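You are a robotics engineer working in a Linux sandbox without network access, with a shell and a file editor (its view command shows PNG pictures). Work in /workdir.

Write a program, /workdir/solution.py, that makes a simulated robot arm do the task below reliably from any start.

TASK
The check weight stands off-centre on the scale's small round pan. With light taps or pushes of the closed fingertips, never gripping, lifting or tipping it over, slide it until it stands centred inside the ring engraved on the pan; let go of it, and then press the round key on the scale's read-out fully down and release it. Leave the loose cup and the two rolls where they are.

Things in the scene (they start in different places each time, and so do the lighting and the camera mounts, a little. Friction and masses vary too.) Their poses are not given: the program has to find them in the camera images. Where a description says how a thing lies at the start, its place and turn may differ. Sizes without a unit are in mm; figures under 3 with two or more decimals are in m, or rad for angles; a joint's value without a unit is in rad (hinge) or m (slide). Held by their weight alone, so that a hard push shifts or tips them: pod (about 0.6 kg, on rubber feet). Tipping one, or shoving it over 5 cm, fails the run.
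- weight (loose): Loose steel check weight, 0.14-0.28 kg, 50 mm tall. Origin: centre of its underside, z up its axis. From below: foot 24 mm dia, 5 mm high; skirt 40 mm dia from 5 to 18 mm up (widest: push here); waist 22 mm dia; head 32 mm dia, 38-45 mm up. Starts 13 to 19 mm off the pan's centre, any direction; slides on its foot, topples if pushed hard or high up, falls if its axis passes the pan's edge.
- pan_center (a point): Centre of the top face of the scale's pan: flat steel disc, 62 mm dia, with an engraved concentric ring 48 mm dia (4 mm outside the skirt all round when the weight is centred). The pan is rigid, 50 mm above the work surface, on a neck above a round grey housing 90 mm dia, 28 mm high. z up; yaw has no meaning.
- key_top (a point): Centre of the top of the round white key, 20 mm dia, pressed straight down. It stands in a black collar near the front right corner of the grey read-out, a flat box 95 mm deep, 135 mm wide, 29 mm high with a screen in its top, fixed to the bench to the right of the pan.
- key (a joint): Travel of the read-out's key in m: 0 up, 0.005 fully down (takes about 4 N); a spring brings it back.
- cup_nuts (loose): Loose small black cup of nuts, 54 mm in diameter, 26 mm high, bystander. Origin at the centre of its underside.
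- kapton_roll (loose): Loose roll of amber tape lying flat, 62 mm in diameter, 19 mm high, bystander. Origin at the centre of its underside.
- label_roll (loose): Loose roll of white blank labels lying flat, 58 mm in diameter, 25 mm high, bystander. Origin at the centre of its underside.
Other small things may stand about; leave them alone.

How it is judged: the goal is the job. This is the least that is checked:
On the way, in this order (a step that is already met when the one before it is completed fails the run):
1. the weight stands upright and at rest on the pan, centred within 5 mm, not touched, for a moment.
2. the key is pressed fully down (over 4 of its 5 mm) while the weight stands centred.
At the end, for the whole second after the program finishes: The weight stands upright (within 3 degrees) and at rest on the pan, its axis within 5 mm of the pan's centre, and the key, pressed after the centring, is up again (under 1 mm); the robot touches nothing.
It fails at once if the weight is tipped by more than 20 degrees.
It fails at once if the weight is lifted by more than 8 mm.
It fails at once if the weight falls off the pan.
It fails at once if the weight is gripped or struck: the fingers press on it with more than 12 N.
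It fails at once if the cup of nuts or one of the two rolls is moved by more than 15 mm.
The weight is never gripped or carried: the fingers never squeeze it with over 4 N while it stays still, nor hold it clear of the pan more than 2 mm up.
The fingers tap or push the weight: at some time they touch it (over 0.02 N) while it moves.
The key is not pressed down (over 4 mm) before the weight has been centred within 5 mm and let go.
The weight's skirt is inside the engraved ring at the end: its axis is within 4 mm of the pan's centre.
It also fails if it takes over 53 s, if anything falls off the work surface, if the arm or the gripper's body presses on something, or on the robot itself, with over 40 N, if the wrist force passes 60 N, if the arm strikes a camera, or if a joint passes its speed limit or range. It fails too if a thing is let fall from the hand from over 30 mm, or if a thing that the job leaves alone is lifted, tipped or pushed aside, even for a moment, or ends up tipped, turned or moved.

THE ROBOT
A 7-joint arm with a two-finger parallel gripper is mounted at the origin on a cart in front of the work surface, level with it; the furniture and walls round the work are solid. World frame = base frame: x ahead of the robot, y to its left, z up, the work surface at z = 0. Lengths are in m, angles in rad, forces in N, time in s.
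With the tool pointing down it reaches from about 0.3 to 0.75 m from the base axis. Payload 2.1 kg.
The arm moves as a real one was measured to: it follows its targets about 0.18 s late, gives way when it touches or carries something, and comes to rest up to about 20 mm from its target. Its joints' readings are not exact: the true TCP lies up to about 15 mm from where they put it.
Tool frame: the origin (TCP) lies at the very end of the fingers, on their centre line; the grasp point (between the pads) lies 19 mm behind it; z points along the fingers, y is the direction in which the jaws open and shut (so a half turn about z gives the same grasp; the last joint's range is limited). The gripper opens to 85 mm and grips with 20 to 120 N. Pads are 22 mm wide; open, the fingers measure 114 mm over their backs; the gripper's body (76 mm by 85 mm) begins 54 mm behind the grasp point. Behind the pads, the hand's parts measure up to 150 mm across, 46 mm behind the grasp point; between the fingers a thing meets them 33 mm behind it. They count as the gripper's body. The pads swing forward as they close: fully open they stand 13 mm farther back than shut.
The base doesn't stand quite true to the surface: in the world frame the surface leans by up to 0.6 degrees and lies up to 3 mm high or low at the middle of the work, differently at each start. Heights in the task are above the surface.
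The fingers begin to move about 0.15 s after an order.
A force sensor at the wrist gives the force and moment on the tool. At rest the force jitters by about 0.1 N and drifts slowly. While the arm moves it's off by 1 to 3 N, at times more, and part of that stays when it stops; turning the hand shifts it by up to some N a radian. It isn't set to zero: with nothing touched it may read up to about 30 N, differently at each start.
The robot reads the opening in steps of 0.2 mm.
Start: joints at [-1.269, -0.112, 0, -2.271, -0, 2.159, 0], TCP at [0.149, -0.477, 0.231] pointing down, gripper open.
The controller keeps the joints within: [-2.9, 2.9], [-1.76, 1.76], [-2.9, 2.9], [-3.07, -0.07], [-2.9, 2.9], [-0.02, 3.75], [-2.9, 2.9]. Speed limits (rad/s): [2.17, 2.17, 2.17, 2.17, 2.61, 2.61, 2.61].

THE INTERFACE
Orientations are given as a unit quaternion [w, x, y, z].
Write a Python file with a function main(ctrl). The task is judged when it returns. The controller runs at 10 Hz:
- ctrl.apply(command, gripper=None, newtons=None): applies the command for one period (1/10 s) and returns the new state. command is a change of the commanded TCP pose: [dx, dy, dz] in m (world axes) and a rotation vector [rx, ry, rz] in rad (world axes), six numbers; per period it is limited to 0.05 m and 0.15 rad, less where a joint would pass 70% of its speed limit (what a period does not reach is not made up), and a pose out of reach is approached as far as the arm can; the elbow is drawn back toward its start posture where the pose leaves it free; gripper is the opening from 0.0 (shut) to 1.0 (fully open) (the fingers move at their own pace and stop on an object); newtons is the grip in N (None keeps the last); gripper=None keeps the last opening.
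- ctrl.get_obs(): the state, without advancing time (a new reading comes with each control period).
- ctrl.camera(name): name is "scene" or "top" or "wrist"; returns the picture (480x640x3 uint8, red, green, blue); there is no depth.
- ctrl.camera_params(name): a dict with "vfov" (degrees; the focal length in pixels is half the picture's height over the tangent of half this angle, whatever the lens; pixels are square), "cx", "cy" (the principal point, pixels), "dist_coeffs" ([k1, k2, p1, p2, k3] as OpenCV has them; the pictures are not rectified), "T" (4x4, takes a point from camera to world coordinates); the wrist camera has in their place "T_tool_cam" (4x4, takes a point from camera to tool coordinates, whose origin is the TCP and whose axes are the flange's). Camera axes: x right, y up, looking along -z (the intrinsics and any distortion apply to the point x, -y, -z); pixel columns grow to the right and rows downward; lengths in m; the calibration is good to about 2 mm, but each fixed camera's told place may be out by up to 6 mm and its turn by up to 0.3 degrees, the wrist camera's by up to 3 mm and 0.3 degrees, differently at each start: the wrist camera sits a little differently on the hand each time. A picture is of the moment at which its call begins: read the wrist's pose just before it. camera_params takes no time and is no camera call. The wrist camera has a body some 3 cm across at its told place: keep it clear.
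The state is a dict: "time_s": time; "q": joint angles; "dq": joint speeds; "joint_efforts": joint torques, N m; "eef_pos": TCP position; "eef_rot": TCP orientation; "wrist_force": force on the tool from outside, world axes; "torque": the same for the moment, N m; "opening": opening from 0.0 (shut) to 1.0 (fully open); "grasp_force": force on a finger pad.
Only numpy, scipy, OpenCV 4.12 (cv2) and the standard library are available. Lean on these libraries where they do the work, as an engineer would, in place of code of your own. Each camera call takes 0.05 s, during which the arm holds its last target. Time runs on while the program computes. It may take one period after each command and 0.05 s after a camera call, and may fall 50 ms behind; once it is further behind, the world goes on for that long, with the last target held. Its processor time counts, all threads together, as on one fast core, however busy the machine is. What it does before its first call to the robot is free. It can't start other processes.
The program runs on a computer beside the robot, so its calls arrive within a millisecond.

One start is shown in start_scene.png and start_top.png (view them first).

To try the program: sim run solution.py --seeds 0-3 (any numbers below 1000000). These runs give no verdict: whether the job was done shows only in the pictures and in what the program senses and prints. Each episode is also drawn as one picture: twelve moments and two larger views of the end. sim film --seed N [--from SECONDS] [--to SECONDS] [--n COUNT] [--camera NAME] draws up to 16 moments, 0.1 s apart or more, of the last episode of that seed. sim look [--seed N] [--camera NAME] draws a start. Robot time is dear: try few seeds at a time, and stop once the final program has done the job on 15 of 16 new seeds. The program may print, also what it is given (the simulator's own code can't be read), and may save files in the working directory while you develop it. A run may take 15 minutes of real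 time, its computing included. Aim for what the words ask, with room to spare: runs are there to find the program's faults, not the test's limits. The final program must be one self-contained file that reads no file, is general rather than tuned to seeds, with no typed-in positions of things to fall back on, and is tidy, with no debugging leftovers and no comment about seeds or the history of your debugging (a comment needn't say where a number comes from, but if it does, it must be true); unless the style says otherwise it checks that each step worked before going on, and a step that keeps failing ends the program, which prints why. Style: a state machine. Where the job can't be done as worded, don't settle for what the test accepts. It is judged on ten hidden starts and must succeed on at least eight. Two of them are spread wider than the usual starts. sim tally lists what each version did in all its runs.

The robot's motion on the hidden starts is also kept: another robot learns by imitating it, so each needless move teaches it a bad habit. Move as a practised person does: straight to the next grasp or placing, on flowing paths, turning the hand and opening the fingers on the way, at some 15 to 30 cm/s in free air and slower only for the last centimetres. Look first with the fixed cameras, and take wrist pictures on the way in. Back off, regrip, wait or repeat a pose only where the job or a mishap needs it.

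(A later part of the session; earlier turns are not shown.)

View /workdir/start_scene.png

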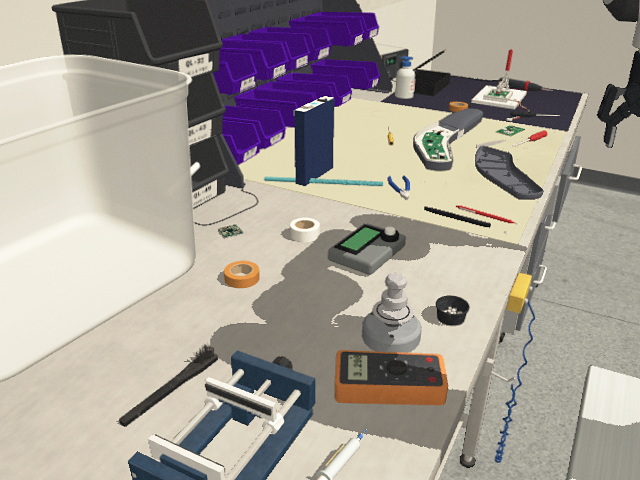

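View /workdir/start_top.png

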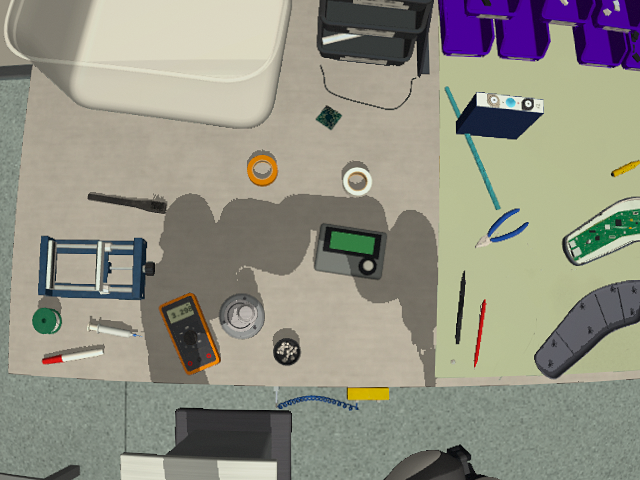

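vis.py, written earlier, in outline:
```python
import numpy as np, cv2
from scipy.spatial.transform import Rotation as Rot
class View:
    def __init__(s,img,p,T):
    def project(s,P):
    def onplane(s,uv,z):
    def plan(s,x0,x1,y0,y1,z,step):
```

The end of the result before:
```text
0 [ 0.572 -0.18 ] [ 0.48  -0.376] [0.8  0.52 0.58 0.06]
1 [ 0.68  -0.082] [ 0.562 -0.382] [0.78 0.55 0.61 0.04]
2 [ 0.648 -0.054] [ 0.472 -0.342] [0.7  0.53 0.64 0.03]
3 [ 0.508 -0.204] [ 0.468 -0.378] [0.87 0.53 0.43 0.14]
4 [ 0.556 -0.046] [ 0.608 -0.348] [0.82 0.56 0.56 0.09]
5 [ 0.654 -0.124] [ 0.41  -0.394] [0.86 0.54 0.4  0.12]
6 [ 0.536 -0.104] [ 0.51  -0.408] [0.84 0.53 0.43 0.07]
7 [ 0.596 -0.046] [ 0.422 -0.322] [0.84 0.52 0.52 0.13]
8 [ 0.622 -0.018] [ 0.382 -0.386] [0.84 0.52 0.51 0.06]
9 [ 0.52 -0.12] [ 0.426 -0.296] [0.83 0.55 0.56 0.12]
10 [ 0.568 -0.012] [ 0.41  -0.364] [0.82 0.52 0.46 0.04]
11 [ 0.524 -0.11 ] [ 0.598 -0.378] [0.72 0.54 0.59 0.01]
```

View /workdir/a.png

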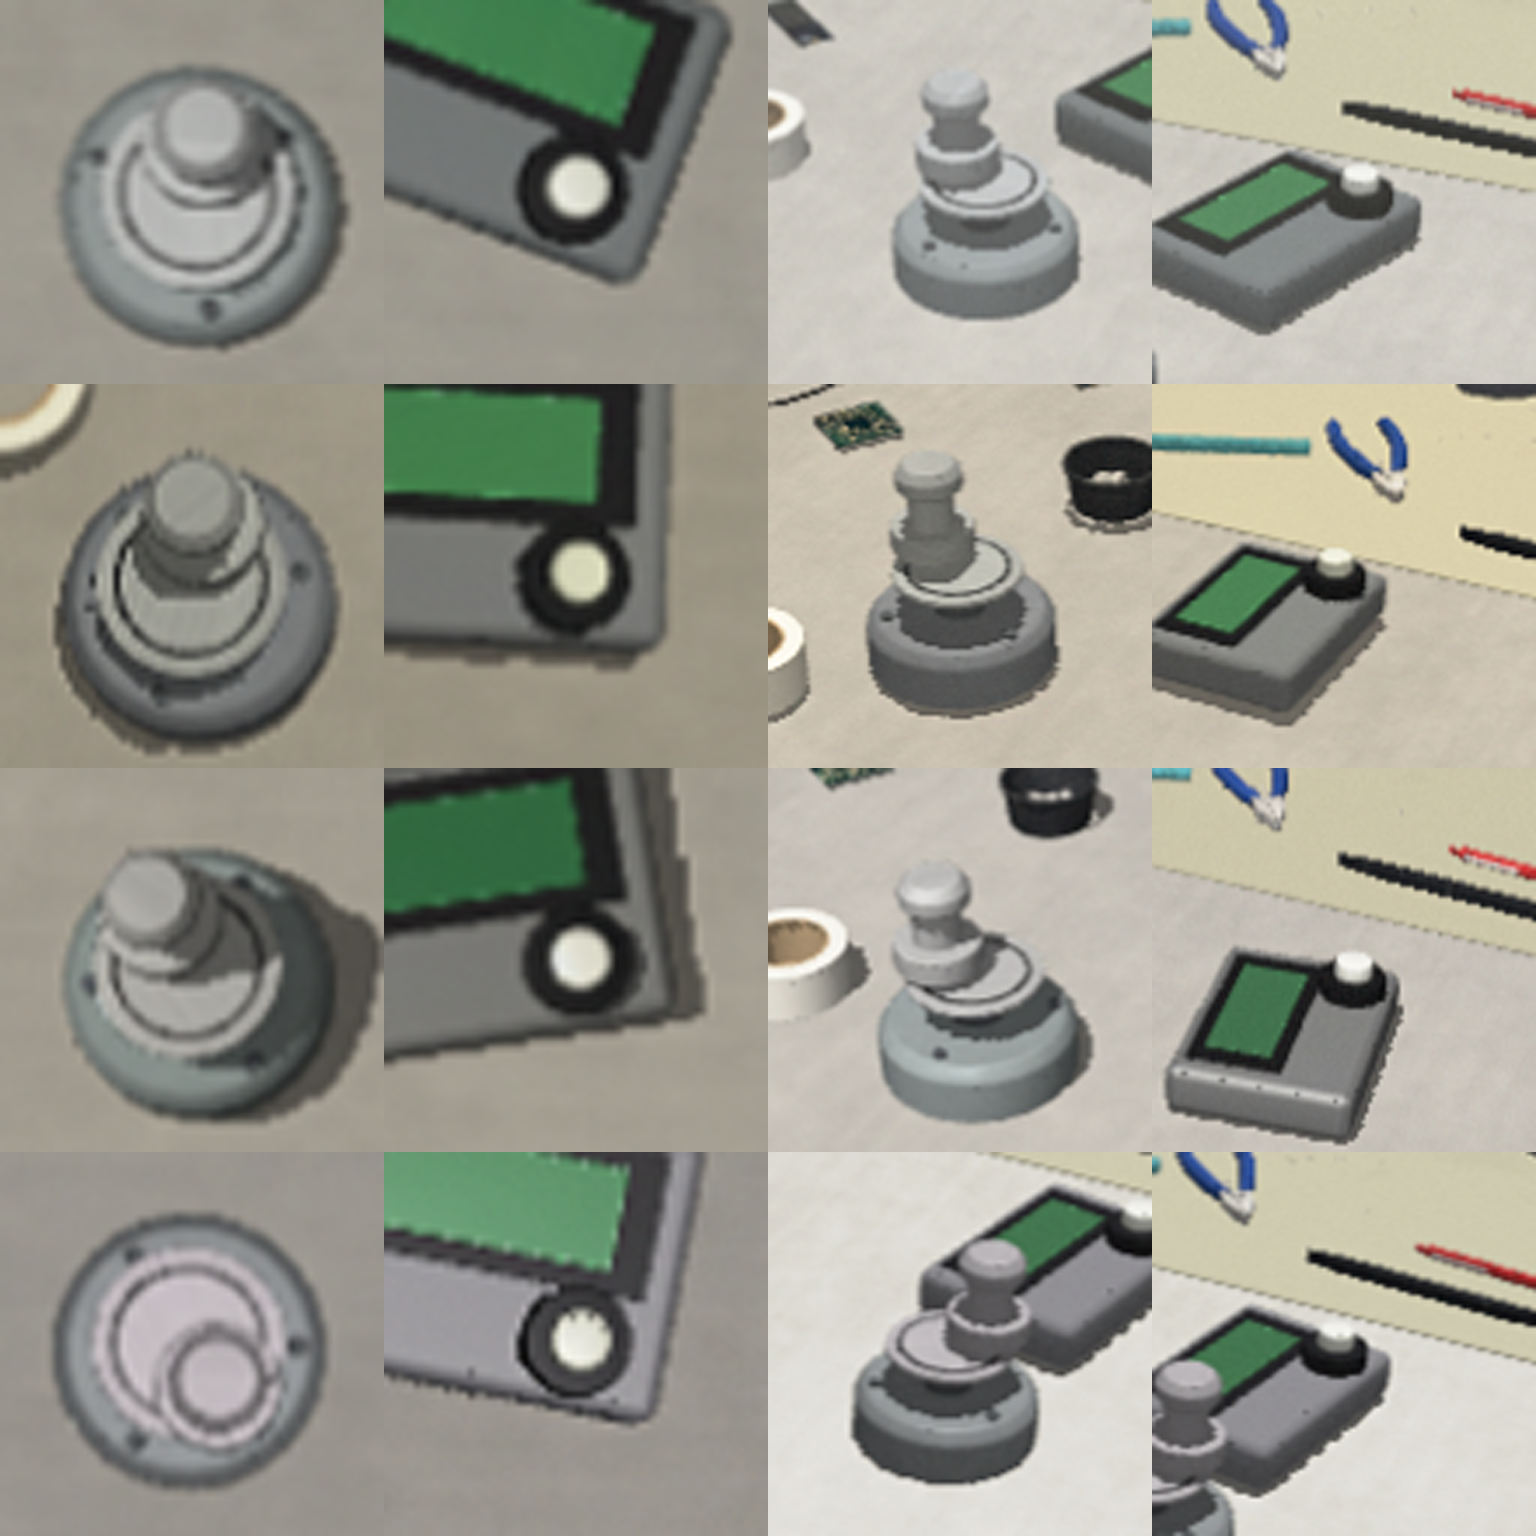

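```bash
cd /workdir; (cat vis.py; cat <<'E'
import pickle
def rot(o): return Rot.from_quat(o['eef_rot'],scalar_first=True)
def main(ctrl):
    p=ctrl.camera_params('top'); top=View(ctrl.camera('top'),p,p['T'])
    pan,key,_=coarse(top)
    o=ctrl.get_obs(); S={'p':o['eef_pos'].copy(),'r':rot(o)}; L=[];I=[]
    def step(p,r,g=0.):
        o=ctrl.apply(np.r_[p-S['p'],(r*S['r'].inv()).as_rotvec()],gripper=g); S['p']=p.copy();S['r']=r
        L.append(dict(o,cp=p.copy(),cr=r.as_quat()))
    def pic():
        o=ctrl.get_obs(); I.append((o,ctrl.camera('wrist')))
    def go(p,r,n,hold=0,lin=False):
        p0,r0=S['p'].copy(),S['r']; w=(r*r0.inv()).as_rotvec()
        for i in range(1,n+1):
            s=i/n; s=s if lin else s*s*(3-2*s)
            step(p0+s*(p-p0),Rot.from_rotvec(s*w)*r0)
        for i in range(hold): step(p,r)
    R=Rot.from_euler('x',np.pi)
    a=np.r_[pan+[.075,0],.14]
    go(a,R,28,8); pic()
    a=a+[0,0,-.07]; go(a,R,10,8); pic()
    for d in ([.02,0,0],[-.02,0,0],[0,.02,0],[0,-.02,0],[0,0,.02],[0,0,-.02]):
        a=a+d; go(a,R,20,5,True); pic()
    a=a+[0,0,.06]; go(a,R,8)
    a=np.r_[key,.13]; go(a,R,15,5); pic()
    a=np.r_[key,.08]; go(a,R,8,5); pic()
    pickle.dump(dict(L=L,I=I,wp=ctrl.camera_params('wrist'),pan=pan,key=key),open('d/e0.pk','wb'))
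E
) > exp.py; sim run exp.py --seeds 0; python3 - <<'E'
import pickle,cv2,numpy as np
from vis import *
D=pickle.load(open('d/e0.pk','rb'))
np.set_printoptions(precision=1,suppress=True,linewidth=200)
for o in D['L']:
    r=Rot.from_quat(o['eef_rot'],scalar_first=True)
    print('%.2f'%o['time_s'],o['cp']*1e3,(o['eef_pos']-o['cp'])*1e3,np.degrees((r*Rot.from_quat(o['cr']).inv()).as_rotvec()),o['wrist_force'])
I=[i[1] for i in D['I']]
cv2.imwrite('a.png',np.vstack([np.hstack(I[:2]),np.hstack(I[-2:])])[:,:,::-1])
E
python3 -c "import matplotlib"
```

View /workdir/a.png

```text
seed 0: ran (26.35 s)
  peaks (forces smoothed over 0.04 s; joint_speed as a share of its limit): {'wrist_N': 1.04, 'joint_speed': 0.24}
seed 0 drawn, picture: /workdir/pics/film_26_0.png
1 run
0.15 [ 150.1 -475.1  229.8] [-1.9 -1.1  0.3] [-0.   0.  -0.3] [  4.    7.9 -12.9]
0.25 [ 155.5 -471.9  228.8] [-7.2 -4.3  1.3] [ 0.   0.  -1.1] [  3.7   7.5 -12.8]
0.35 [ 164.2 -466.7  227.2] [-14.6  -8.5   2.3] [ 0.1  0.  -2.1] [  3.3   8.3 -12.3]
0.45 [ 175.9 -459.8  225.1] [-21.3 -12.5   3.1] [ 0.2  0.1 -3.2] [  3.4   7.5 -12.2]
0.55 [ 190.3 -451.3  222.5] [-26.5 -15.7   3.5] [ 0.5  0.3 -4.1] [  3.    7.8 -13.8]
0.65 [ 207.1 -441.2  219.5] [-30.4 -18.7   3.7] [ 0.6  0.5 -4.8] [  2.8   8.7 -12.6]
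0.75 [ 226.2 -429.9  216. ] [-33.5 -21.7   3.8] [ 0.6  0.6 -5.5] [  1.7   6.9 -12. ]
0.85 [ 247.1 -417.5  212.2] [-36.4 -24.2   4.1] [ 0.6  0.8 -6.1] [  3.2   6.6 -12.7]
0.95 [ 269.7 -404.1  208.2] [-39.2 -26.    4.6] [ 0.5  0.9 -6.6] [  2.2   6.7 -13.6]
1.05 [ 293.7 -389.9  203.8] [-41.9 -26.9   5.8] [ 0.3  1.  -7.1] [  2.6   7.8 -12.7]
1.15 [ 318.7 -375.   199.3] [-44.6 -27.    7.7] [ 0.1  1.  -7.4] [  3.    7.9 -12.9]
1.25 [ 344.6 -359.6  194.6] [-47.  -26.7   9.8] [-0.1  0.9 -7.7] [  1.7   8.  -12.7]
1.35 [ 371.  -344.   189.9] [-49.5 -26.   10.5] [-0.3  0.8 -7.9] [  1.5   8.6 -14.2]
1.45 [ 397.6 -328.1  185.1] [-52.3 -24.    9.6] [-0.4  0.7 -8.1] [  1.4   6.6 -13.1]
1.55 [ 424.3 -312.3  180.2] [-54.3 -21.8   8.7] [-0.3  0.5 -8.2] [  1.1   8.7 -12.8]
1.65 [ 450.7 -296.6  175.5] [-54.9 -19.8   8.7] [-0.1  0.2 -8.3] [  1.3   8.7 -11.8]
1.75 [ 476.6 -281.2  170.8] [-54.8 -18.4   9.2] [ 0.1  0.1 -8.3] [  0.9   8.5 -13.4]
1.85 [ 501.6 -266.4  166.3] [-54.6 -17.7   9.5] [ 0.2  0.  -8.2] [  1.5   7.2 -13.4]
1.95 [ 525.5 -252.1  161.9] [-53.6 -17.1   9.4] [ 0.1  0.  -7.9] [  2.    7.2 -13.4]
2.05 [ 548.1 -238.7  157.9] [-51.6 -16.3   8.9] [ 0.1 -0.1 -7.6] [  1.7   7.2 -12.7]
2.15 [ 569.1 -226.3  154.1] [-48.4 -15.3   8. ] [ 0.  -0.3 -7.2] [ -0.6   7.7 -13.5]
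2.25 [ 588.1 -215.   150.6] [-44.3 -14.    6.8] [-0.  -0.6 -6.7] [  0.4   6.7 -12.1]
2.35 [ 605.  -205.   147.6] [-39.8 -12.2   5.2] [ 0.  -0.9 -6.2] [ -0.1   6.4 -13.4]
2.45 [ 619.4 -196.4  145. ] [-35.4  -9.5   3.8] [ 0.2 -0.9 -5.5] [ -0.5   7.1 -13.5]
2.55 [ 631.1 -189.5  142.9] [-30.5  -6.2   2.5] [ 0.3 -0.9 -4.8] [ -0.5   6.1 -13.2]
2.65 [ 639.7 -184.3  141.3] [-24.9  -2.5   1.4] [ 0.5 -0.9 -4. ] [  0.    6.2 -13. ]
2.75 [ 645.1 -181.1  140.3] [-18.7   0.7   0. ] [ 0.6 -0.9 -3.2] [ -0.1   6.8 -13.8]
2.85 [ 647. -180.  140.] [-12.    3.9  -1.6] [ 0.7 -0.9 -2.3] [ -0.3   5.4 -12.7]
2.95 [ 647. -180.  140.] [-6.5  5.6 -3.2] [ 0.7 -0.8 -1.6] [ -0.2   6.1 -12.8]
3.05 [ 647. -180.  140.] [-3.9  5.2 -4.1] [ 0.5 -0.8 -1.2] [ -0.5   5.5 -13. ]
3.15 [ 647. -180.  140.] [-3.3  3.4 -4.3] [ 0.2 -0.7 -1.1] [ -0.7   5.5 -13.6]
3.25 [ 647. -180.  140.] [-3.2  1.6 -4.2] [-0.  -0.7 -1. ] [ -0.8   5.4 -12.7]
3.35 [ 647. -180.  140.] [-3.2  0.3 -4.2] [-0.3 -0.6 -0.9] [ -1.1   5.3 -12.7]
3.45 [ 647. -180.  140.] [-3.2 -0.5 -4.4] [-0.5 -0.6 -0.8] [ -1.2   5.6 -12.9]
3.55 [ 647. -180.  140.] [-3.1 -0.6 -4.7] [-0.6 -0.5 -0.8] [ -1.    5.6 -13. ]
3.65 [ 647. -180.  140.] [-3.  -0.6 -4.9] [-0.6 -0.5 -0.7] [ -1.2   5.8 -13. ]
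3.80 [ 647. -180.  138.] [-2.9 -0.6 -3.1] [-0.6 -0.4 -0.7] [ -1.    5.7 -13.1]
3.90 [ 647.  -180.   132.7] [-3.  -0.7  1.9] [-0.6 -0.4 -0.7] [ -1.    5.4 -13.2]
4.00 [ 647.  -180.   124.9] [-3.4 -0.8  8.6] [-0.6 -0.3 -0.7] [ -1.5   6.  -12.6]
4.10 [ 647.  -180.   115.4] [-4.5 -0.7 14.6] [-0.6  0.  -0.7] [ -0.7   5.2 -12.4]
4.20 [ 647. -180.  105.] [-5.8 -0.4 18.4] [-0.5  0.4 -0.7] [ -0.7   5.2 -11.9]
4.30 [ 647.  -180.    94.6] [-5.4 -0.4 19.7] [-0.5  0.6 -0.7] [ -0.7   5.4 -12.3]
4.40 [ 647.  -180.    85.1] [-4.6 -0.5 18.3] [-0.4  0.6 -0.7] [ -1.6   5.9 -12.6]
4.50 [ 647.  -180.    77.3] [-3.9 -0.7 14.9] [-0.4  0.6 -0.7] [ -0.7   5.6 -13.3]
4.60 [ 647. -180.   72.] [-3.5 -0.7 10. ] [-0.3  0.7 -0.7] [ -0.5   6.  -13.2]
4.70 [ 647. -180.   70.] [-3.4 -0.7  3.8] [-0.3  0.7 -0.7] [ -1.2   5.2 -13. ]
4.80 [ 647. -180.   70.] [-3.4 -0.8 -1.4] [-0.3  0.7 -0.7] [ -1.1   5.5 -13.7]
4.90 [ 647. -180.   70.] [-3.4 -0.7 -3.3] [-0.3  0.8 -0.7] [ -0.8   5.6 -13.3]
5.00 [ 647. -180.   70.] [-3.2 -0.7 -3.4] [-0.3  0.7 -0.7] [ -1.1   5.6 -13. ]
5.10 [ 647. -180.   70.] [-3.2 -0.6 -3.6] [-0.3  0.7 -0.7] [ -1.    5.5 -13. ]
5.20 [ 647. -180.   70.] [-3.1 -0.5 -3.7] [-0.3  0.7 -0.7] [ -1.2   5.4 -13. ]
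5.30 [ 647. -180.   70.] [-3.1 -0.5 -3.8] [-0.3  0.7 -0.7] [ -0.8   5.6 -13. ]
5.40 [ 647. -180.   70.] [-3.1 -0.5 -3.9] [-0.3  0.7 -0.7] [ -1.1   5.7 -13.1]
5.50 [ 647. -180.   70.] [-3.2 -0.6 -4. ] [-0.3  0.7 -0.7] [ -1.2   5.4 -13. ]
5.65 [ 648. -180.   70.] [-4.2 -0.5 -4.1] [-0.3  0.7 -0.7] [ -1.2   5.6 -12.7]
5.75 [ 649. -180.   70.] [-5.1 -0.5 -4.2] [-0.3  0.7 -0.7] [ -0.9   5.4 -12.9]
5.85 [ 650. -180.   70.] [-6.1 -0.3 -4.3] [-0.3  0.7 -0.7] [ -0.9   5.5 -12.9]
5.95 [ 651. -180.   70.] [-7.1 -0.1 -4.4] [-0.3  0.7 -0.7] [ -0.7   5.4 -12.8]
6.05 [ 652. -180.   70.] [-8.   0.2 -4.4] [-0.3  0.8 -0.7] [ -1.1   5.5 -12.8]
6.15 [ 653. -180.   70.] [-8.6  0.4 -4.2] [-0.3  0.7 -0.7] [ -0.9   5.6 -13. ]
6.25 [ 654. -180.   70.] [-9.   0.5 -3.6] [-0.3  0.7 -0.7] [ -1.2   5.5 -12.8]
6.35 [ 655. -180.   70.] [-9.1  0.5 -3. ] [-0.3  0.6 -0.7] [ -1.    5.7 -12.6]
6.45 [ 656. -180.   70.] [-9.3  0.5 -2.2] [-0.4  0.5 -0.7] [ -1.1   5.7 -12.9]
6.55 [ 657. -180.   70.] [-9.4  0.5 -1.7] [-0.4  0.4 -0.7] [ -1.3   5.3 -12.9]
6.65 [ 658. -180.   70.] [-9.3  0.5 -1.3] [-0.4  0.3 -0.7] [ -0.9   5.5 -13. ]
6.75 [ 659. -180.   70.] [-9.2  0.5 -1.4] [-0.4  0.2 -0.7] [ -0.9   5.8 -12.6]
6.85 [ 660. -180.   70.] [-9.   0.4 -1.6] [-0.4  0.2 -0.7] [ -0.7   5.6 -12.7]
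6.95 [ 661. -180.   70.] [-8.8  0.3 -1.8] [-0.5  0.1 -0.7] [ -1.3   5.7 -12.5]
7.05 [ 662. -180.   70.] [-8.5  0.3 -1.9] [-0.5  0.  -0.7] [ -1.    5.3 -12.8]
7.15 [ 663. -180.   70.] [-8.1  0.2 -2. ] [-0.5 -0.  -0.7] [ -1.1   5.8 -12.7]
7.25 [ 664. -180.   70.] [-7.9  0.1 -2.1] [-0.5 -0.1 -0.7] [ -1.1   5.7 -13.4]
7.35 [ 665. -180.   70.] [-7.5 -0.  -2.2] [-0.5 -0.2 -0.7] [ -0.7   5.7 -12.6]
7.45 [ 666. -180.   70.] [-7.3 -0.1 -2.3] [-0.5 -0.3 -0.7] [ -0.9   5.6 -12.9]
7.55 [ 667. -180.   70.] [-7.  -0.1 -2.4] [-0.6 -0.4 -0.7] [ -0.8   5.8 -12.8]
7.65 [ 667. -180.   70.] [-5.7 -0.2 -2.4] [-0.6 -0.4 -0.7] [ -1.    5.5 -12.9]
7.75 [ 667. -180.   70.] [-4.7 -0.3 -2.6] [-0.6 -0.5 -0.7] [ -1.1   5.8 -13.1]
7.85 [ 667. -180.   70.] [-4.4 -0.3 -2.8] [-0.6 -0.5 -0.7] [ -0.8   5.6 -13.1]
7.95 [ 667. -180.   70.] [-4.2 -0.4 -2.8] [-0.6 -0.5 -0.7] [ -0.7   5.8 -13. ]
8.05 [ 667. -180.   70.] [-4.2 -0.4 -2.8] [-0.6 -0.5 -0.7] [ -0.8   5.9 -13.1]
8.20 [ 666. -180.   70.] [-3.2 -0.5 -2.8] [-0.6 -0.5 -0.7] [ -0.7   5.6 -13. ]
8.30 [ 665. -180.   70.] [-2.2 -0.5 -2.8] [-0.6 -0.5 -0.7] [ -0.6   5.7 -13.1]
8.40 [ 664. -180.   70.] [-1.2 -0.7 -2.8] [-0.6 -0.5 -0.7] [ -0.9   5.5 -12.9]
8.50 [ 663. -180.   70.] [-0.3 -1.  -2.8] [-0.6 -0.5 -0.7] [ -0.7   5.8 -12.9]
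8.60 [ 662. -180.   70.] [ 0.6 -1.2 -2.8] [-0.6 -0.5 -0.7] [ -0.9   5.6 -12.9]
8.70 [ 661. -180.   70.] [ 1.5 -1.5 -2.8] [-0.6 -0.5 -0.7] [ -0.8   5.6 -12.9]
8.80 [ 660. -180.   70.] [ 2.5 -1.7 -2.9] [-0.6 -0.5 -0.7] [ -0.8   5.6 -12.9]
8.90 [ 659. -180.   70.] [ 3.4 -2.  -2.9] [-0.6 -0.5 -0.7] [ -1.1   5.6 -13. ]
9.00 [ 658. -180.   70.] [ 4.3 -2.2 -2.9] [-0.6 -0.5 -0.7] [ -1.    5.5 -12.8]
9.10 [ 657. -180.   70.] [ 5.2 -2.4 -2.9] [-0.6 -0.5 -0.7] [ -1.1   5.7 -12.8]
9.20 [ 656. -180.   70.] [ 5.7 -2.6 -3.4] [-0.6 -0.4 -0.7] [ -0.9   5.4 -13. ]
9.30 [ 655. -180.   70.] [ 5.9 -2.6 -4. ] [-0.6 -0.4 -0.7] [ -0.9   5.4 -12.9]
9.40 [ 654. -180.   70.] [ 6.1 -2.7 -4.7] [-0.5 -0.3 -0.7] [ -0.9   5.5 -12.8]
9.50 [ 653. -180.   70.] [ 6.3 -2.7 -5.4] [-0.5 -0.2 -0.7] [ -1.1   5.6 -13.1]
9.60 [ 652. -180.   70.] [ 6.5 -2.7 -6.1] [-0.5 -0.1 -0.7] [ -0.6   5.3 -12.5]
9.70 [ 651. -180.   70.] [ 6.7 -2.8 -6.8] [-0.5  0.  -0.7] [ -0.9   5.4 -12.8]
9.80 [ 650. -180.   70.] [ 6.9 -2.8 -7.4] [-0.4  0.1 -0.7] [ -0.9   5.6 -12.9]
9.90 [ 649. -180.   70.] [ 6.9 -2.8 -7.7] [-0.4  0.2 -0.7] [ -1.1   5.7 -13. ]
10.00 [ 648. -180.   70.] [ 6.8 -2.8 -7.8] [-0.4  0.2 -0.7] [ -0.8   5.5 -12.9]
10.10 [ 647. -180.   70.] [ 6.7 -2.8 -7.6] [-0.4  0.3 -0.7] [ -0.8   5.6 -12.7]
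10.20 [ 647. -180.   70.] [ 5.4 -2.7 -7.4] [-0.4  0.4 -0.7] [ -1.    5.6 -13. ]
10.30 [ 647. -180.   70.] [ 4.5 -2.7 -7.1] [-0.3  0.4 -0.7] [ -0.8   5.3 -12.6]
10.40 [ 647. -180.   70.] [ 4.  -2.6 -7. ] [-0.3  0.5 -0.7] [ -1.    5.6 -12.8]
10.50 [ 647. -180.   70.] [ 3.9 -2.5 -6.9] [-0.3  0.5 -0.7] [ -0.8   5.7 -12.6]
10.60 [ 647. -180.   70.] [ 3.8 -2.5 -7. ] [-0.3  0.5 -0.7] [ -0.5   5.7 -12.5]
10.75 [ 647. -179.   70.] [ 3.8 -3.4 -7. ] [-0.3  0.5 -0.7] [ -1.1   5.7 -12.8]
10.85 [ 647. -178.   70.] [ 3.8 -4.1 -7. ] [-0.3  0.5 -0.7] [ -1.    5.5 -13. ]
10.95 [ 647. -177.   70.] [ 3.7 -4.5 -7.1] [-0.3  0.5 -0.6] [ -0.7   5.4 -12.9]
11.05 [ 647. -176.   70.] [ 3.7 -4.4 -7.1] [-0.3  0.5 -0.6] [ -0.5   5.6 -12.9]
11.15 [ 647. -175.   70.] [ 3.7 -4.2 -7.1] [-0.3  0.5 -0.5] [ -1.2   5.5 -13.2]
11.25 [ 647. -174.   70.] [ 3.7 -4.1 -7.1] [-0.3  0.6 -0.4] [ -1.    5.5 -13. ]
11.35 [ 647. -173.   70.] [ 3.6 -4.1 -7. ] [-0.3  0.6 -0.3] [ -1.2   5.5 -13. ]
11.45 [ 647. -172.   70.] [ 3.5 -4.1 -7. ] [-0.2  0.6 -0.3] [ -1.1   5.4 -13.2]
11.55 [ 647. -171.   70.] [ 3.4 -4.2 -7. ] [-0.2  0.6 -0.2] [ -0.8   5.7 -12.8]
11.65 [ 647. -170.   70.] [ 3.3 -4.1 -6.9] [-0.2  0.6 -0.2] [ -0.9   5.6 -12.5]
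11.75 [ 647. -169.   70.] [ 3.3 -4.2 -6.9] [-0.2  0.6 -0.1] [ -0.7   5.  -12.7]
11.85 [ 647. -168.   70.] [ 3.2 -4.2 -6.9] [-0.2  0.7 -0. ] [ -1.1   5.2 -12.7]
11.95 [ 647. -167.   70.] [ 3.1 -4.2 -6.9] [-0.2  0.7  0. ] [ -0.4   5.3 -13.2]
12.05 [ 647. -166.   70.] [ 3.1 -4.2 -6.9] [-0.2  0.7  0.1] [ -1.1   5.5 -13.2]
12.15 [ 647. -165.   70.] [ 3.1 -4.2 -6.9] [-0.2  0.7  0.2] [ -0.6   5.4 -12.9]
12.25 [ 647. -164.   70.] [ 3.1 -4.2 -6.9] [-0.1  0.7  0.2] [ -0.9   5.8 -12.8]
12.35 [ 647. -163.   70.] [ 3.1 -4.2 -6.9] [-0.1  0.7  0.3] [ -0.8   5.7 -12.9]
12.45 [ 647. -162.   70.] [ 3.1 -4.3 -6.9] [-0.1  0.7  0.4] [ -1.3   5.5 -12.6]
12.55 [ 647. -161.   70.] [ 3.1 -4.3 -6.9] [-0.1  0.7  0.4] [ -0.9   5.6 -12.5]
12.65 [ 647. -160.   70.] [ 3.1 -4.3 -6.9] [-0.1  0.7  0.5] [ -0.8   5.6 -12.7]
12.75 [ 647. -160.   70.] [ 3.  -3.3 -6.9] [-0.1  0.7  0.6] [ -1.3   5.4 -12.5]
12.85 [ 647. -160.   70.] [ 3.  -2.6 -6.9] [-0.1  0.7  0.6] [ -1.    5.6 -12.7]
12.95 [ 647. -160.   70.] [ 3.  -2.3 -6.9] [-0.1  0.7  0.6] [ -1.1   5.4 -12.8]
13.05 [ 647. -160.   70.] [ 2.9 -2.4 -6.8] [-0.1  0.7  0.6] [ -0.9   5.3 -12.7]
13.15 [ 647. -160.   70.] [ 2.9 -2.6 -6.8] [-0.1  0.7  0.6] [ -0.6   5.3 -12.8]
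13.30 [ 647. -161.   70.] [ 2.8 -1.7 -6.8] [-0.1  0.7  0.6] [ -0.9   5.2 -13.2]
13.40 [ 647. -162.   70.] [ 2.8 -0.9 -6.9] [-0.1  0.7  0.6] [ -1.    5.5 -12.7]
13.50 [ 647. -163.   70.] [ 2.6 -0.6 -6.8] [-0.1  0.7  0.5] [ -1.1   5.7 -12.8]
13.60 [ 647. -164.   70.] [ 2.4 -0.5 -6.8] [-0.2  0.7  0.5] [ -1.1   5.5 -12.9]
13.70 [ 647. -165.   70.] [ 2.2 -0.3 -6.9] [-0.2  0.7  0.4] [ -0.8   5.4 -12.9]
13.80 [ 647. -166.   70.] [ 2.  -0.2 -6.9] [-0.2  0.7  0.3] [ -1.1   5.2 -12.7]
13.90 [ 647. -167.   70.] [ 1.7  0.  -6.9] [-0.3  0.7  0.3] [ -1.2   5.6 -12.6]
14.00 [ 647. -168.   70.] [ 1.5  0.2 -6.8] [-0.3  0.7  0.2] [ -1.    5.9 -12.5]
14.10 [ 647. -169.   70.] [ 1.3  0.4 -6.9] [-0.3  0.7  0.1] [ -1.2   5.8 -12.3]
14.20 [ 647. -170.   70.] [ 1.1  0.6 -6.9] [-0.4  0.8  0.1] [ -0.9   5.8 -12.8]
14.30 [ 647. -171.   70.] [ 0.9  0.8 -6.8] [-0.4  0.8  0. ] [ -0.9   5.8 -12.7]
14.40 [ 647. -172.   70.] [ 0.7  1.  -6.9] [-0.4  0.8 -0. ] [ -0.7   5.3 -12.9]
14.50 [ 647. -173.   70.] [ 0.5  1.2 -6.9] [-0.5  0.8 -0.1] [ -0.9   5.8 -12.7]
14.60 [ 647. -174.   70.] [ 0.3  1.4 -6.9] [-0.5  0.8 -0.2] [ -1.    5.8 -12.7]
14.70 [ 647. -175.   70.] [ 0.1  1.7 -6.9] [-0.5  0.8 -0.2] [ -0.9   5.5 -12.8]
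14.80 [ 647. -176.   70.] [-0.1  1.9 -6.9] [-0.6  0.8 -0.3] [ -1.    5.5 -12.9]
14.90 [ 647. -177.   70.] [-0.3  2.1 -6.9] [-0.6  0.8 -0.3] [ -1.2   5.4 -12.9]
15.00 [ 647. -178.   70.] [-0.6  2.3 -6.9] [-0.6  0.8 -0.4] [ -1.1   5.5 -13. ]
15.10 [ 647. -179.   70.] [-0.8  2.4 -6.9] [-0.6  0.8 -0.5] [ -0.9   6.  -12.5]
15.20 [ 647. -180.   70.] [-1.1  2.5 -6.9] [-0.6  0.8 -0.5] [ -1.1   5.4 -12.7]
15.30 [ 647. -180.   70.] [-1.3  1.5 -6.9] [-0.6  0.8 -0.6] [ -0.9   5.5 -13. ]
15.40 [ 647. -180.   70.] [-1.5  0.8 -6.9] [-0.6  0.8 -0.6] [ -1.    5.5 -12.8]
15.50 [ 647. -180.   70.] [-1.6  0.6 -6.9] [-0.6  0.8 -0.6] [ -0.9   5.3 -13. ]
15.60 [ 647. -180.   70.] [-1.6  0.6 -6.9] [-0.6  0.8 -0.6] [ -1.1   5.1 -12.7]
15.70 [ 647. -180.   70.] [-1.6  0.6 -6.9] [-0.6  0.8 -0.6] [ -1.1   5.5 -12.8]
15.85 [ 647. -180.   71.] [-1.6  0.6 -7.9] [-0.6  0.8 -0.6] [ -1.    5.8 -12.8]
15.95 [ 647. -180.   72.] [-1.6  0.6 -8.8] [-0.6  0.8 -0.6] [ -0.9   5.8 -13. ]
16.05 [ 647. -180.   73.] [-1.4  0.5 -9.5] [-0.6  0.8 -0.6] [ -1.1   5.5 -13. ]
16.15 [ 647. -180.   74.] [-1.1  0.5 -9.7] [-0.7  0.7 -0.6] [ -0.9   5.6 -13.2]
16.25 [ 647. -180.   75.] [-0.8  0.3 -9.7] [-0.7  0.7 -0.6] [ -0.8   5.4 -12.9]
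16.35 [ 647. -180.   76.] [-0.3  0.3 -9.6] [-0.7  0.6 -0.6] [ -1.1   5.4 -12.7]
16.45 [ 647. -180.   77.] [ 0.   0.1 -9.6] [-0.7  0.5 -0.6] [ -1.2   5.5 -13. ]
16.55 [ 647. -180.   78.] [ 0.4  0.  -9.6] [-0.7  0.4 -0.6] [ -1.    5.9 -12.9]
16.65 [ 647. -180.   79.] [ 0.8 -0.1 -9.7] [-0.8  0.3 -0.6] [ -1.    5.7 -12.9]
16.75 [ 647. -180.   80.] [ 1.1 -0.2 -9.8] [-0.8  0.2 -0.6] [ -1.2   5.9 -12.9]
16.85 [ 647. -180.   81.] [ 1.4 -0.3 -9.9] [-0.8  0.2 -0.6] [ -0.9   5.7 -12.8]
16.95 [ 647. -180.   82.] [  1.8  -0.4 -10. ] [-0.8  0.1 -0.6] [ -0.8   5.2 -13. ]
17.05 [ 647. -180.   83.] [  2.1  -0.5 -10. ] [-0.8  0.  -0.6] [ -0.8   5.3 -12.7]
17.15 [ 647. -180.   84.] [  2.5  -0.6 -10.1] [-0.9 -0.1 -0.6] [ -1.3   5.6 -12.7]
17.25 [ 647. -180.   85.] [  2.8  -0.7 -10.2] [-0.9 -0.1 -0.6] [ -1.4   5.6 -12.9]
17.35 [ 647. -180.   86.] [  3.2  -0.7 -10.2] [-0.9 -0.2 -0.6] [ -0.9   5.4 -13.3]
17.45 [ 647. -180.   87.] [  3.5  -0.9 -10.3] [-0.9 -0.3 -0.6] [ -1.2   5.4 -13.1]
17.55 [ 647. -180.   88.] [  3.8  -0.9 -10.4] [-0.9 -0.4 -0.6] [ -0.9   5.6 -13.5]
17.65 [ 647. -180.   89.] [  4.   -0.9 -10.4] [-1.  -0.4 -0.6] [ -1.1   5.5 -13.6]
17.75 [ 647. -180.   90.] [  4.   -1.  -10.5] [-1.  -0.4 -0.6] [ -1.2   5.7 -13.2]
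17.85 [ 647. -180.   90.] [ 4.  -0.9 -9.5] [-1.  -0.4 -0.6] [ -1.    6.  -13.4]
17.95 [ 647. -180.   90.] [ 4.  -1.  -8.7] [-1.  -0.4 -0.6] [ -1.    6.  -12.8]
18.05 [ 647. -180.   90.] [ 4.  -1.  -8.3] [-1.  -0.4 -0.6] [ -0.8   5.6 -12.7]
18.15 [ 647. -180.   90.] [ 3.9 -1.  -8.3] [-1.  -0.4 -0.6] [ -0.7   5.6 -12.8]
18.25 [ 647. -180.   90.] [ 4.  -1.  -8.3] [-1.  -0.4 -0.6] [ -0.9   5.6 -12.7]
18.40 [ 647. -180.   89.] [ 3.9 -1.  -7.3] [-1.  -0.4 -0.6] [ -0.6   5.6 -13. ]
18.50 [ 647. -180.   88.] [ 3.9 -0.9 -6.3] [-1.  -0.4 -0.6] [ -0.9   5.4 -12.8]
18.60 [ 647. -180.   87.] [ 3.9 -1.  -5.3] [-1.  -0.4 -0.6] [ -1.    5.6 -12.6]
18.70 [ 647. -180.   86.] [ 3.9 -1.  -4.3] [-1.  -0.4 -0.6] [ -0.6   5.6 -12.9]
18.80 [ 647. -180.   85.] [ 4.  -1.  -3.3] [-1.  -0.4 -0.6] [ -0.8   5.6 -13.3]
18.90 [ 647. -180.   84.] [ 3.9 -1.  -2.3] [-1.  -0.4 -0.6] [ -0.8   5.6 -13.1]
19.00 [ 647. -180.   83.] [ 3.9 -0.9 -1.3] [-1.  -0.4 -0.6] [ -0.9   5.3 -12.8]
19.10 [ 647. -180.   82.] [ 3.7 -0.9 -0.5] [-1.  -0.4 -0.6] [ -0.6   5.6 -12.8]
19.20 [ 647. -180.   81.] [ 3.3 -0.8  0.1] [-0.9 -0.3 -0.6] [ -0.9   5.5 -12.7]
19.30 [ 647. -180.   80.] [ 2.8 -0.6  0.5] [-0.9 -0.3 -0.6] [ -1.3   5.7 -12.9]
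19.40 [ 647. -180.   79.] [ 2.4 -0.5  0.7] [-0.9 -0.2 -0.6] [ -1.2   5.2 -13.2]
19.50 [ 647. -180.   78.] [ 2.  -0.4  0.7] [-0.9 -0.1 -0.6] [ -1.    5.7 -12.8]
19.60 [ 647. -180.   77.] [ 1.6 -0.3  0.7] [-0.9 -0.  -0.6] [ -0.6   5.9 -12.9]
19.70 [ 647. -180.   76.] [ 1.3 -0.2  0.7] [-0.8  0.1 -0.6] [ -0.8   5.6 -13. ]
19.80 [ 647. -180.   75.] [ 0.9 -0.1  0.8] [-0.8  0.1 -0.6] [ -1.    6.  -12.7]
19.90 [ 647. -180.   74.] [ 0.6 -0.1  0.8] [-0.8  0.2 -0.6] [ -1.4   5.6 -12.8]
20.00 [ 647. -180.   73.] [0.2 0.  0.9] [-0.8  0.3 -0.6] [ -0.8   5.8 -12.7]
20.10 [ 647. -180.   72.] [-0.1  0.1  1. ] [-0.8  0.4 -0.6] [ -0.9   5.5 -12.7]
20.20 [ 647. -180.   71.] [-0.5  0.2  1.1] [-0.7  0.4 -0.6] [ -0.8   5.4 -12.6]
20.30 [ 647. -180.   70.] [-0.8  0.3  1.1] [-0.7  0.5 -0.6] [ -0.9   5.6 -12.6]
20.40 [ 647. -180.   70.] [-1.2  0.4  0.2] [-0.7  0.6 -0.6] [ -1.1   5.5 -12.7]
20.50 [ 647. -180.   70.] [-1.4  0.5 -0.5] [-0.7  0.6 -0.6] [ -0.7   5.5 -12.9]
20.60 [ 647. -180.   70.] [-1.5  0.5 -0.8] [-0.7  0.7 -0.6] [ -0.5   5.5 -12.8]
20.70 [ 647. -180.   70.] [-1.6  0.5 -0.8] [-0.7  0.7 -0.6] [ -0.6   5.7 -12.9]
20.80 [ 647. -180.   70.] [-1.6  0.5 -0.8] [-0.7  0.7 -0.6] [ -0.6   5.5 -12.8]
20.95 [ 647.  -180.    72.6] [-1.5  0.5 -3.4] [-0.7  0.7 -0.6] [ -0.6   5.8 -12.6]
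21.05 [ 647.  -180.    79.4] [ -1.6   0.5 -10.2] [-0.7  0.7 -0.6] [ -0.7   5.6 -12.7]
21.15 [ 647. -180.   89.] [ -1.4   0.5 -19.5] [-0.7  0.6 -0.6] [ -0.7   5.9 -13.2]
21.25 [ 647. -180.  100.] [ -0.3   0.2 -27.6] [-0.7  0.4 -0.6] [ -0.4   5.6 -13.5]
21.35 [ 647. -180.  111.] [  1.6  -0.4 -31.3] [-0.9 -0.  -0.6] [ -0.7   5.3 -13.2]
21.45 [ 647.  -180.   120.6] [  2.1  -0.6 -30.3] [-0.9 -0.2 -0.6] [ -1.    5.3 -13.1]
21.55 [ 647.  -180.   127.4] [  2.1  -0.6 -24.9] [-1.  -0.3 -0.7] [ -2.    6.3 -12.5]
21.65 [ 647. -180.  130.] [  1.9  -0.7 -16.4] [-1.  -0.3 -0.7] [ -1.    6.6 -12.3]
21.75 [ 644.9 -182.5  130. ] [ 3.8  1.9 -8.7] [-1.  -0.4 -0.7] [ -0.9   6.8 -12.3]
21.85 [ 638.9 -189.5  130. ] [ 9.4  8.3 -5.5] [-1.  -0.4 -0.7] [ -0.3   6.1 -11.9]
21.95 [ 629.6 -200.4  130. ] [17.6 15.9 -5.3] [-1.  -0.4 -0.6] [ -0.7   6.8 -12.7]
22.05 [ 617.7 -214.4  130. ] [25.9 21.9 -6.3] [-1.  -0.3 -0.5] [ -0.4   6.4 -12.5]
22.15 [ 603.7 -230.8  130. ] [31.5 25.9 -7.8] [-0.9  0.1 -0.5] [ -0.3   6.5 -13.7]
22.25 [ 588.2 -249.   130. ] [34.3 27.9 -8.5] [-0.8  0.6 -0.5] [ -1.3   5.6 -12.7]
22.35 [ 571.8 -268.2  130. ] [35.7 28.6 -8.2] [-0.7  0.9 -0.6] [ -1.    7.  -13.3]
22.45 [ 555.2 -287.8  130. ] [36.2 28.2 -7.4] [-0.6  1.  -0.6] [ -0.9   6.5 -12.7]
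22.55 [ 538.8 -307.   130. ] [35.3 27.2 -6.7] [-0.5  1.1 -0.6] [ -1.3   5.3 -13.7]
22.65 [ 523.3 -325.2  130. ] [33.2 25.5 -6.3] [-0.5  1.1 -0.7] [ -2.1   5.5 -12.2]
22.75 [ 509.3 -341.6  130. ] [29.9 23.  -6.1] [-0.4  1.1 -0.7] [ -1.6   5.8 -12. ]
22.85 [ 497.4 -355.6  130. ] [25.6 19.5 -6. ] [-0.3  1.2 -0.7] [ -0.3   5.9 -13.5]
22.95 [ 488.1 -366.5  130. ] [20.4 14.9 -6. ] [-0.3  1.2 -0.7] [ -2.3   5.9 -12.8]
23.05 [ 482.1 -373.5  130. ] [14.3  9.1 -6. ] [-0.2  1.2 -0.8] [ -2.5   4.8 -11.6]
23.15 [ 480. -376.  130.] [ 7.5  2.2 -5.9] [-0.2  1.2 -0.8] [ -1.6   5.6 -12.7]
23.25 [ 480. -376.  130.] [ 2.2 -3.2 -5.9] [-0.1  1.2 -0.8] [ -1.5   5.1 -12.6]
23.35 [ 480. -376.  130.] [ 0.3 -4.9 -5.9] [-0.1  1.2 -0.8] [ -1.    5.5 -12.8]
23.45 [ 480. -376.  130.] [ 0.4 -4.6 -6. ] [-0.1  1.2 -0.8] [ -1.    5.8 -12.7]
23.55 [ 480. -376.  130.] [ 0.6 -4.3 -6. ] [-0.1  1.2 -0.7] [ -0.7   5.8 -12.6]
23.65 [ 480. -376.  130.] [ 0.8 -4.  -6.1] [-0.1  1.2 -0.7] [ -1.1   5.3 -12.8]
23.80 [ 480.  -376.   127.9] [ 1.2 -3.5 -3.9] [-0.1  1.2 -0.7] [ -0.8   5.6 -12.7]
23.90 [ 480.  -376.   122.2] [ 1.4 -3.2  1.4] [-0.1  1.2 -0.6] [ -0.7   5.7 -12.6]
24.00 [ 480.  -376.   114.2] [ 1.2 -2.5  7.8] [-0.1  1.1 -0.6] [ -1.1   5.4 -12.5]
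24.10 [ 480. -376.  105.] [ 0.2 -1.5 13.7] [-0.1  1.  -0.6] [ -0.9   6.  -12.4]
24.20 [ 480.  -376.    95.8] [-1.  -0.5 17.4] [-0.2  0.9 -0.6] [ -0.9   5.7 -12.2]
24.30 [ 480.  -376.    87.8] [-1.9  0.1 17.4] [-0.2  0.9 -0.6] [ -0.7   5.7 -12.6]
24.40 [ 480.  -376.    82.1] [-2.3  0.4 13.7] [-0.2  0.9 -0.6] [ -1.2   5.8 -13. ]
24.50 [ 480. -376.   80.] [-2.5  0.5  7. ] [-0.1  0.9 -0.6] [ -1.2   5.1 -13.2]
24.60 [ 480. -376.   80.] [-2.5  0.6  0.6] [-0.1  1.  -0.6] [ -0.9   5.7 -12.7]
24.70 [ 480. -376.   80.] [-2.6  0.7 -2.5] [-0.   1.  -0.6] [ -1.4   5.7 -13.4]
24.80 [ 480. -376.   80.] [-2.5  0.7 -2.8] [-0.   1.  -0.6] [ -1.1   6.1 -12.4]
24.90 [ 480. -376.   80.] [-2.3  0.8 -2.8] [ 0.   1.  -0.6] [ -1.1   5.7 -12.8]
25.00 [ 480. -376.   80.] [-2.2  0.8 -2.8] [ 0.   0.9 -0.6] [ -1.3   5.7 -12.7]
Traceback (most recent call last):
  File "<string>", line 1, in <module>
    import matplotlib
ModuleNotFoundError: No module named 'matplotlib'
```

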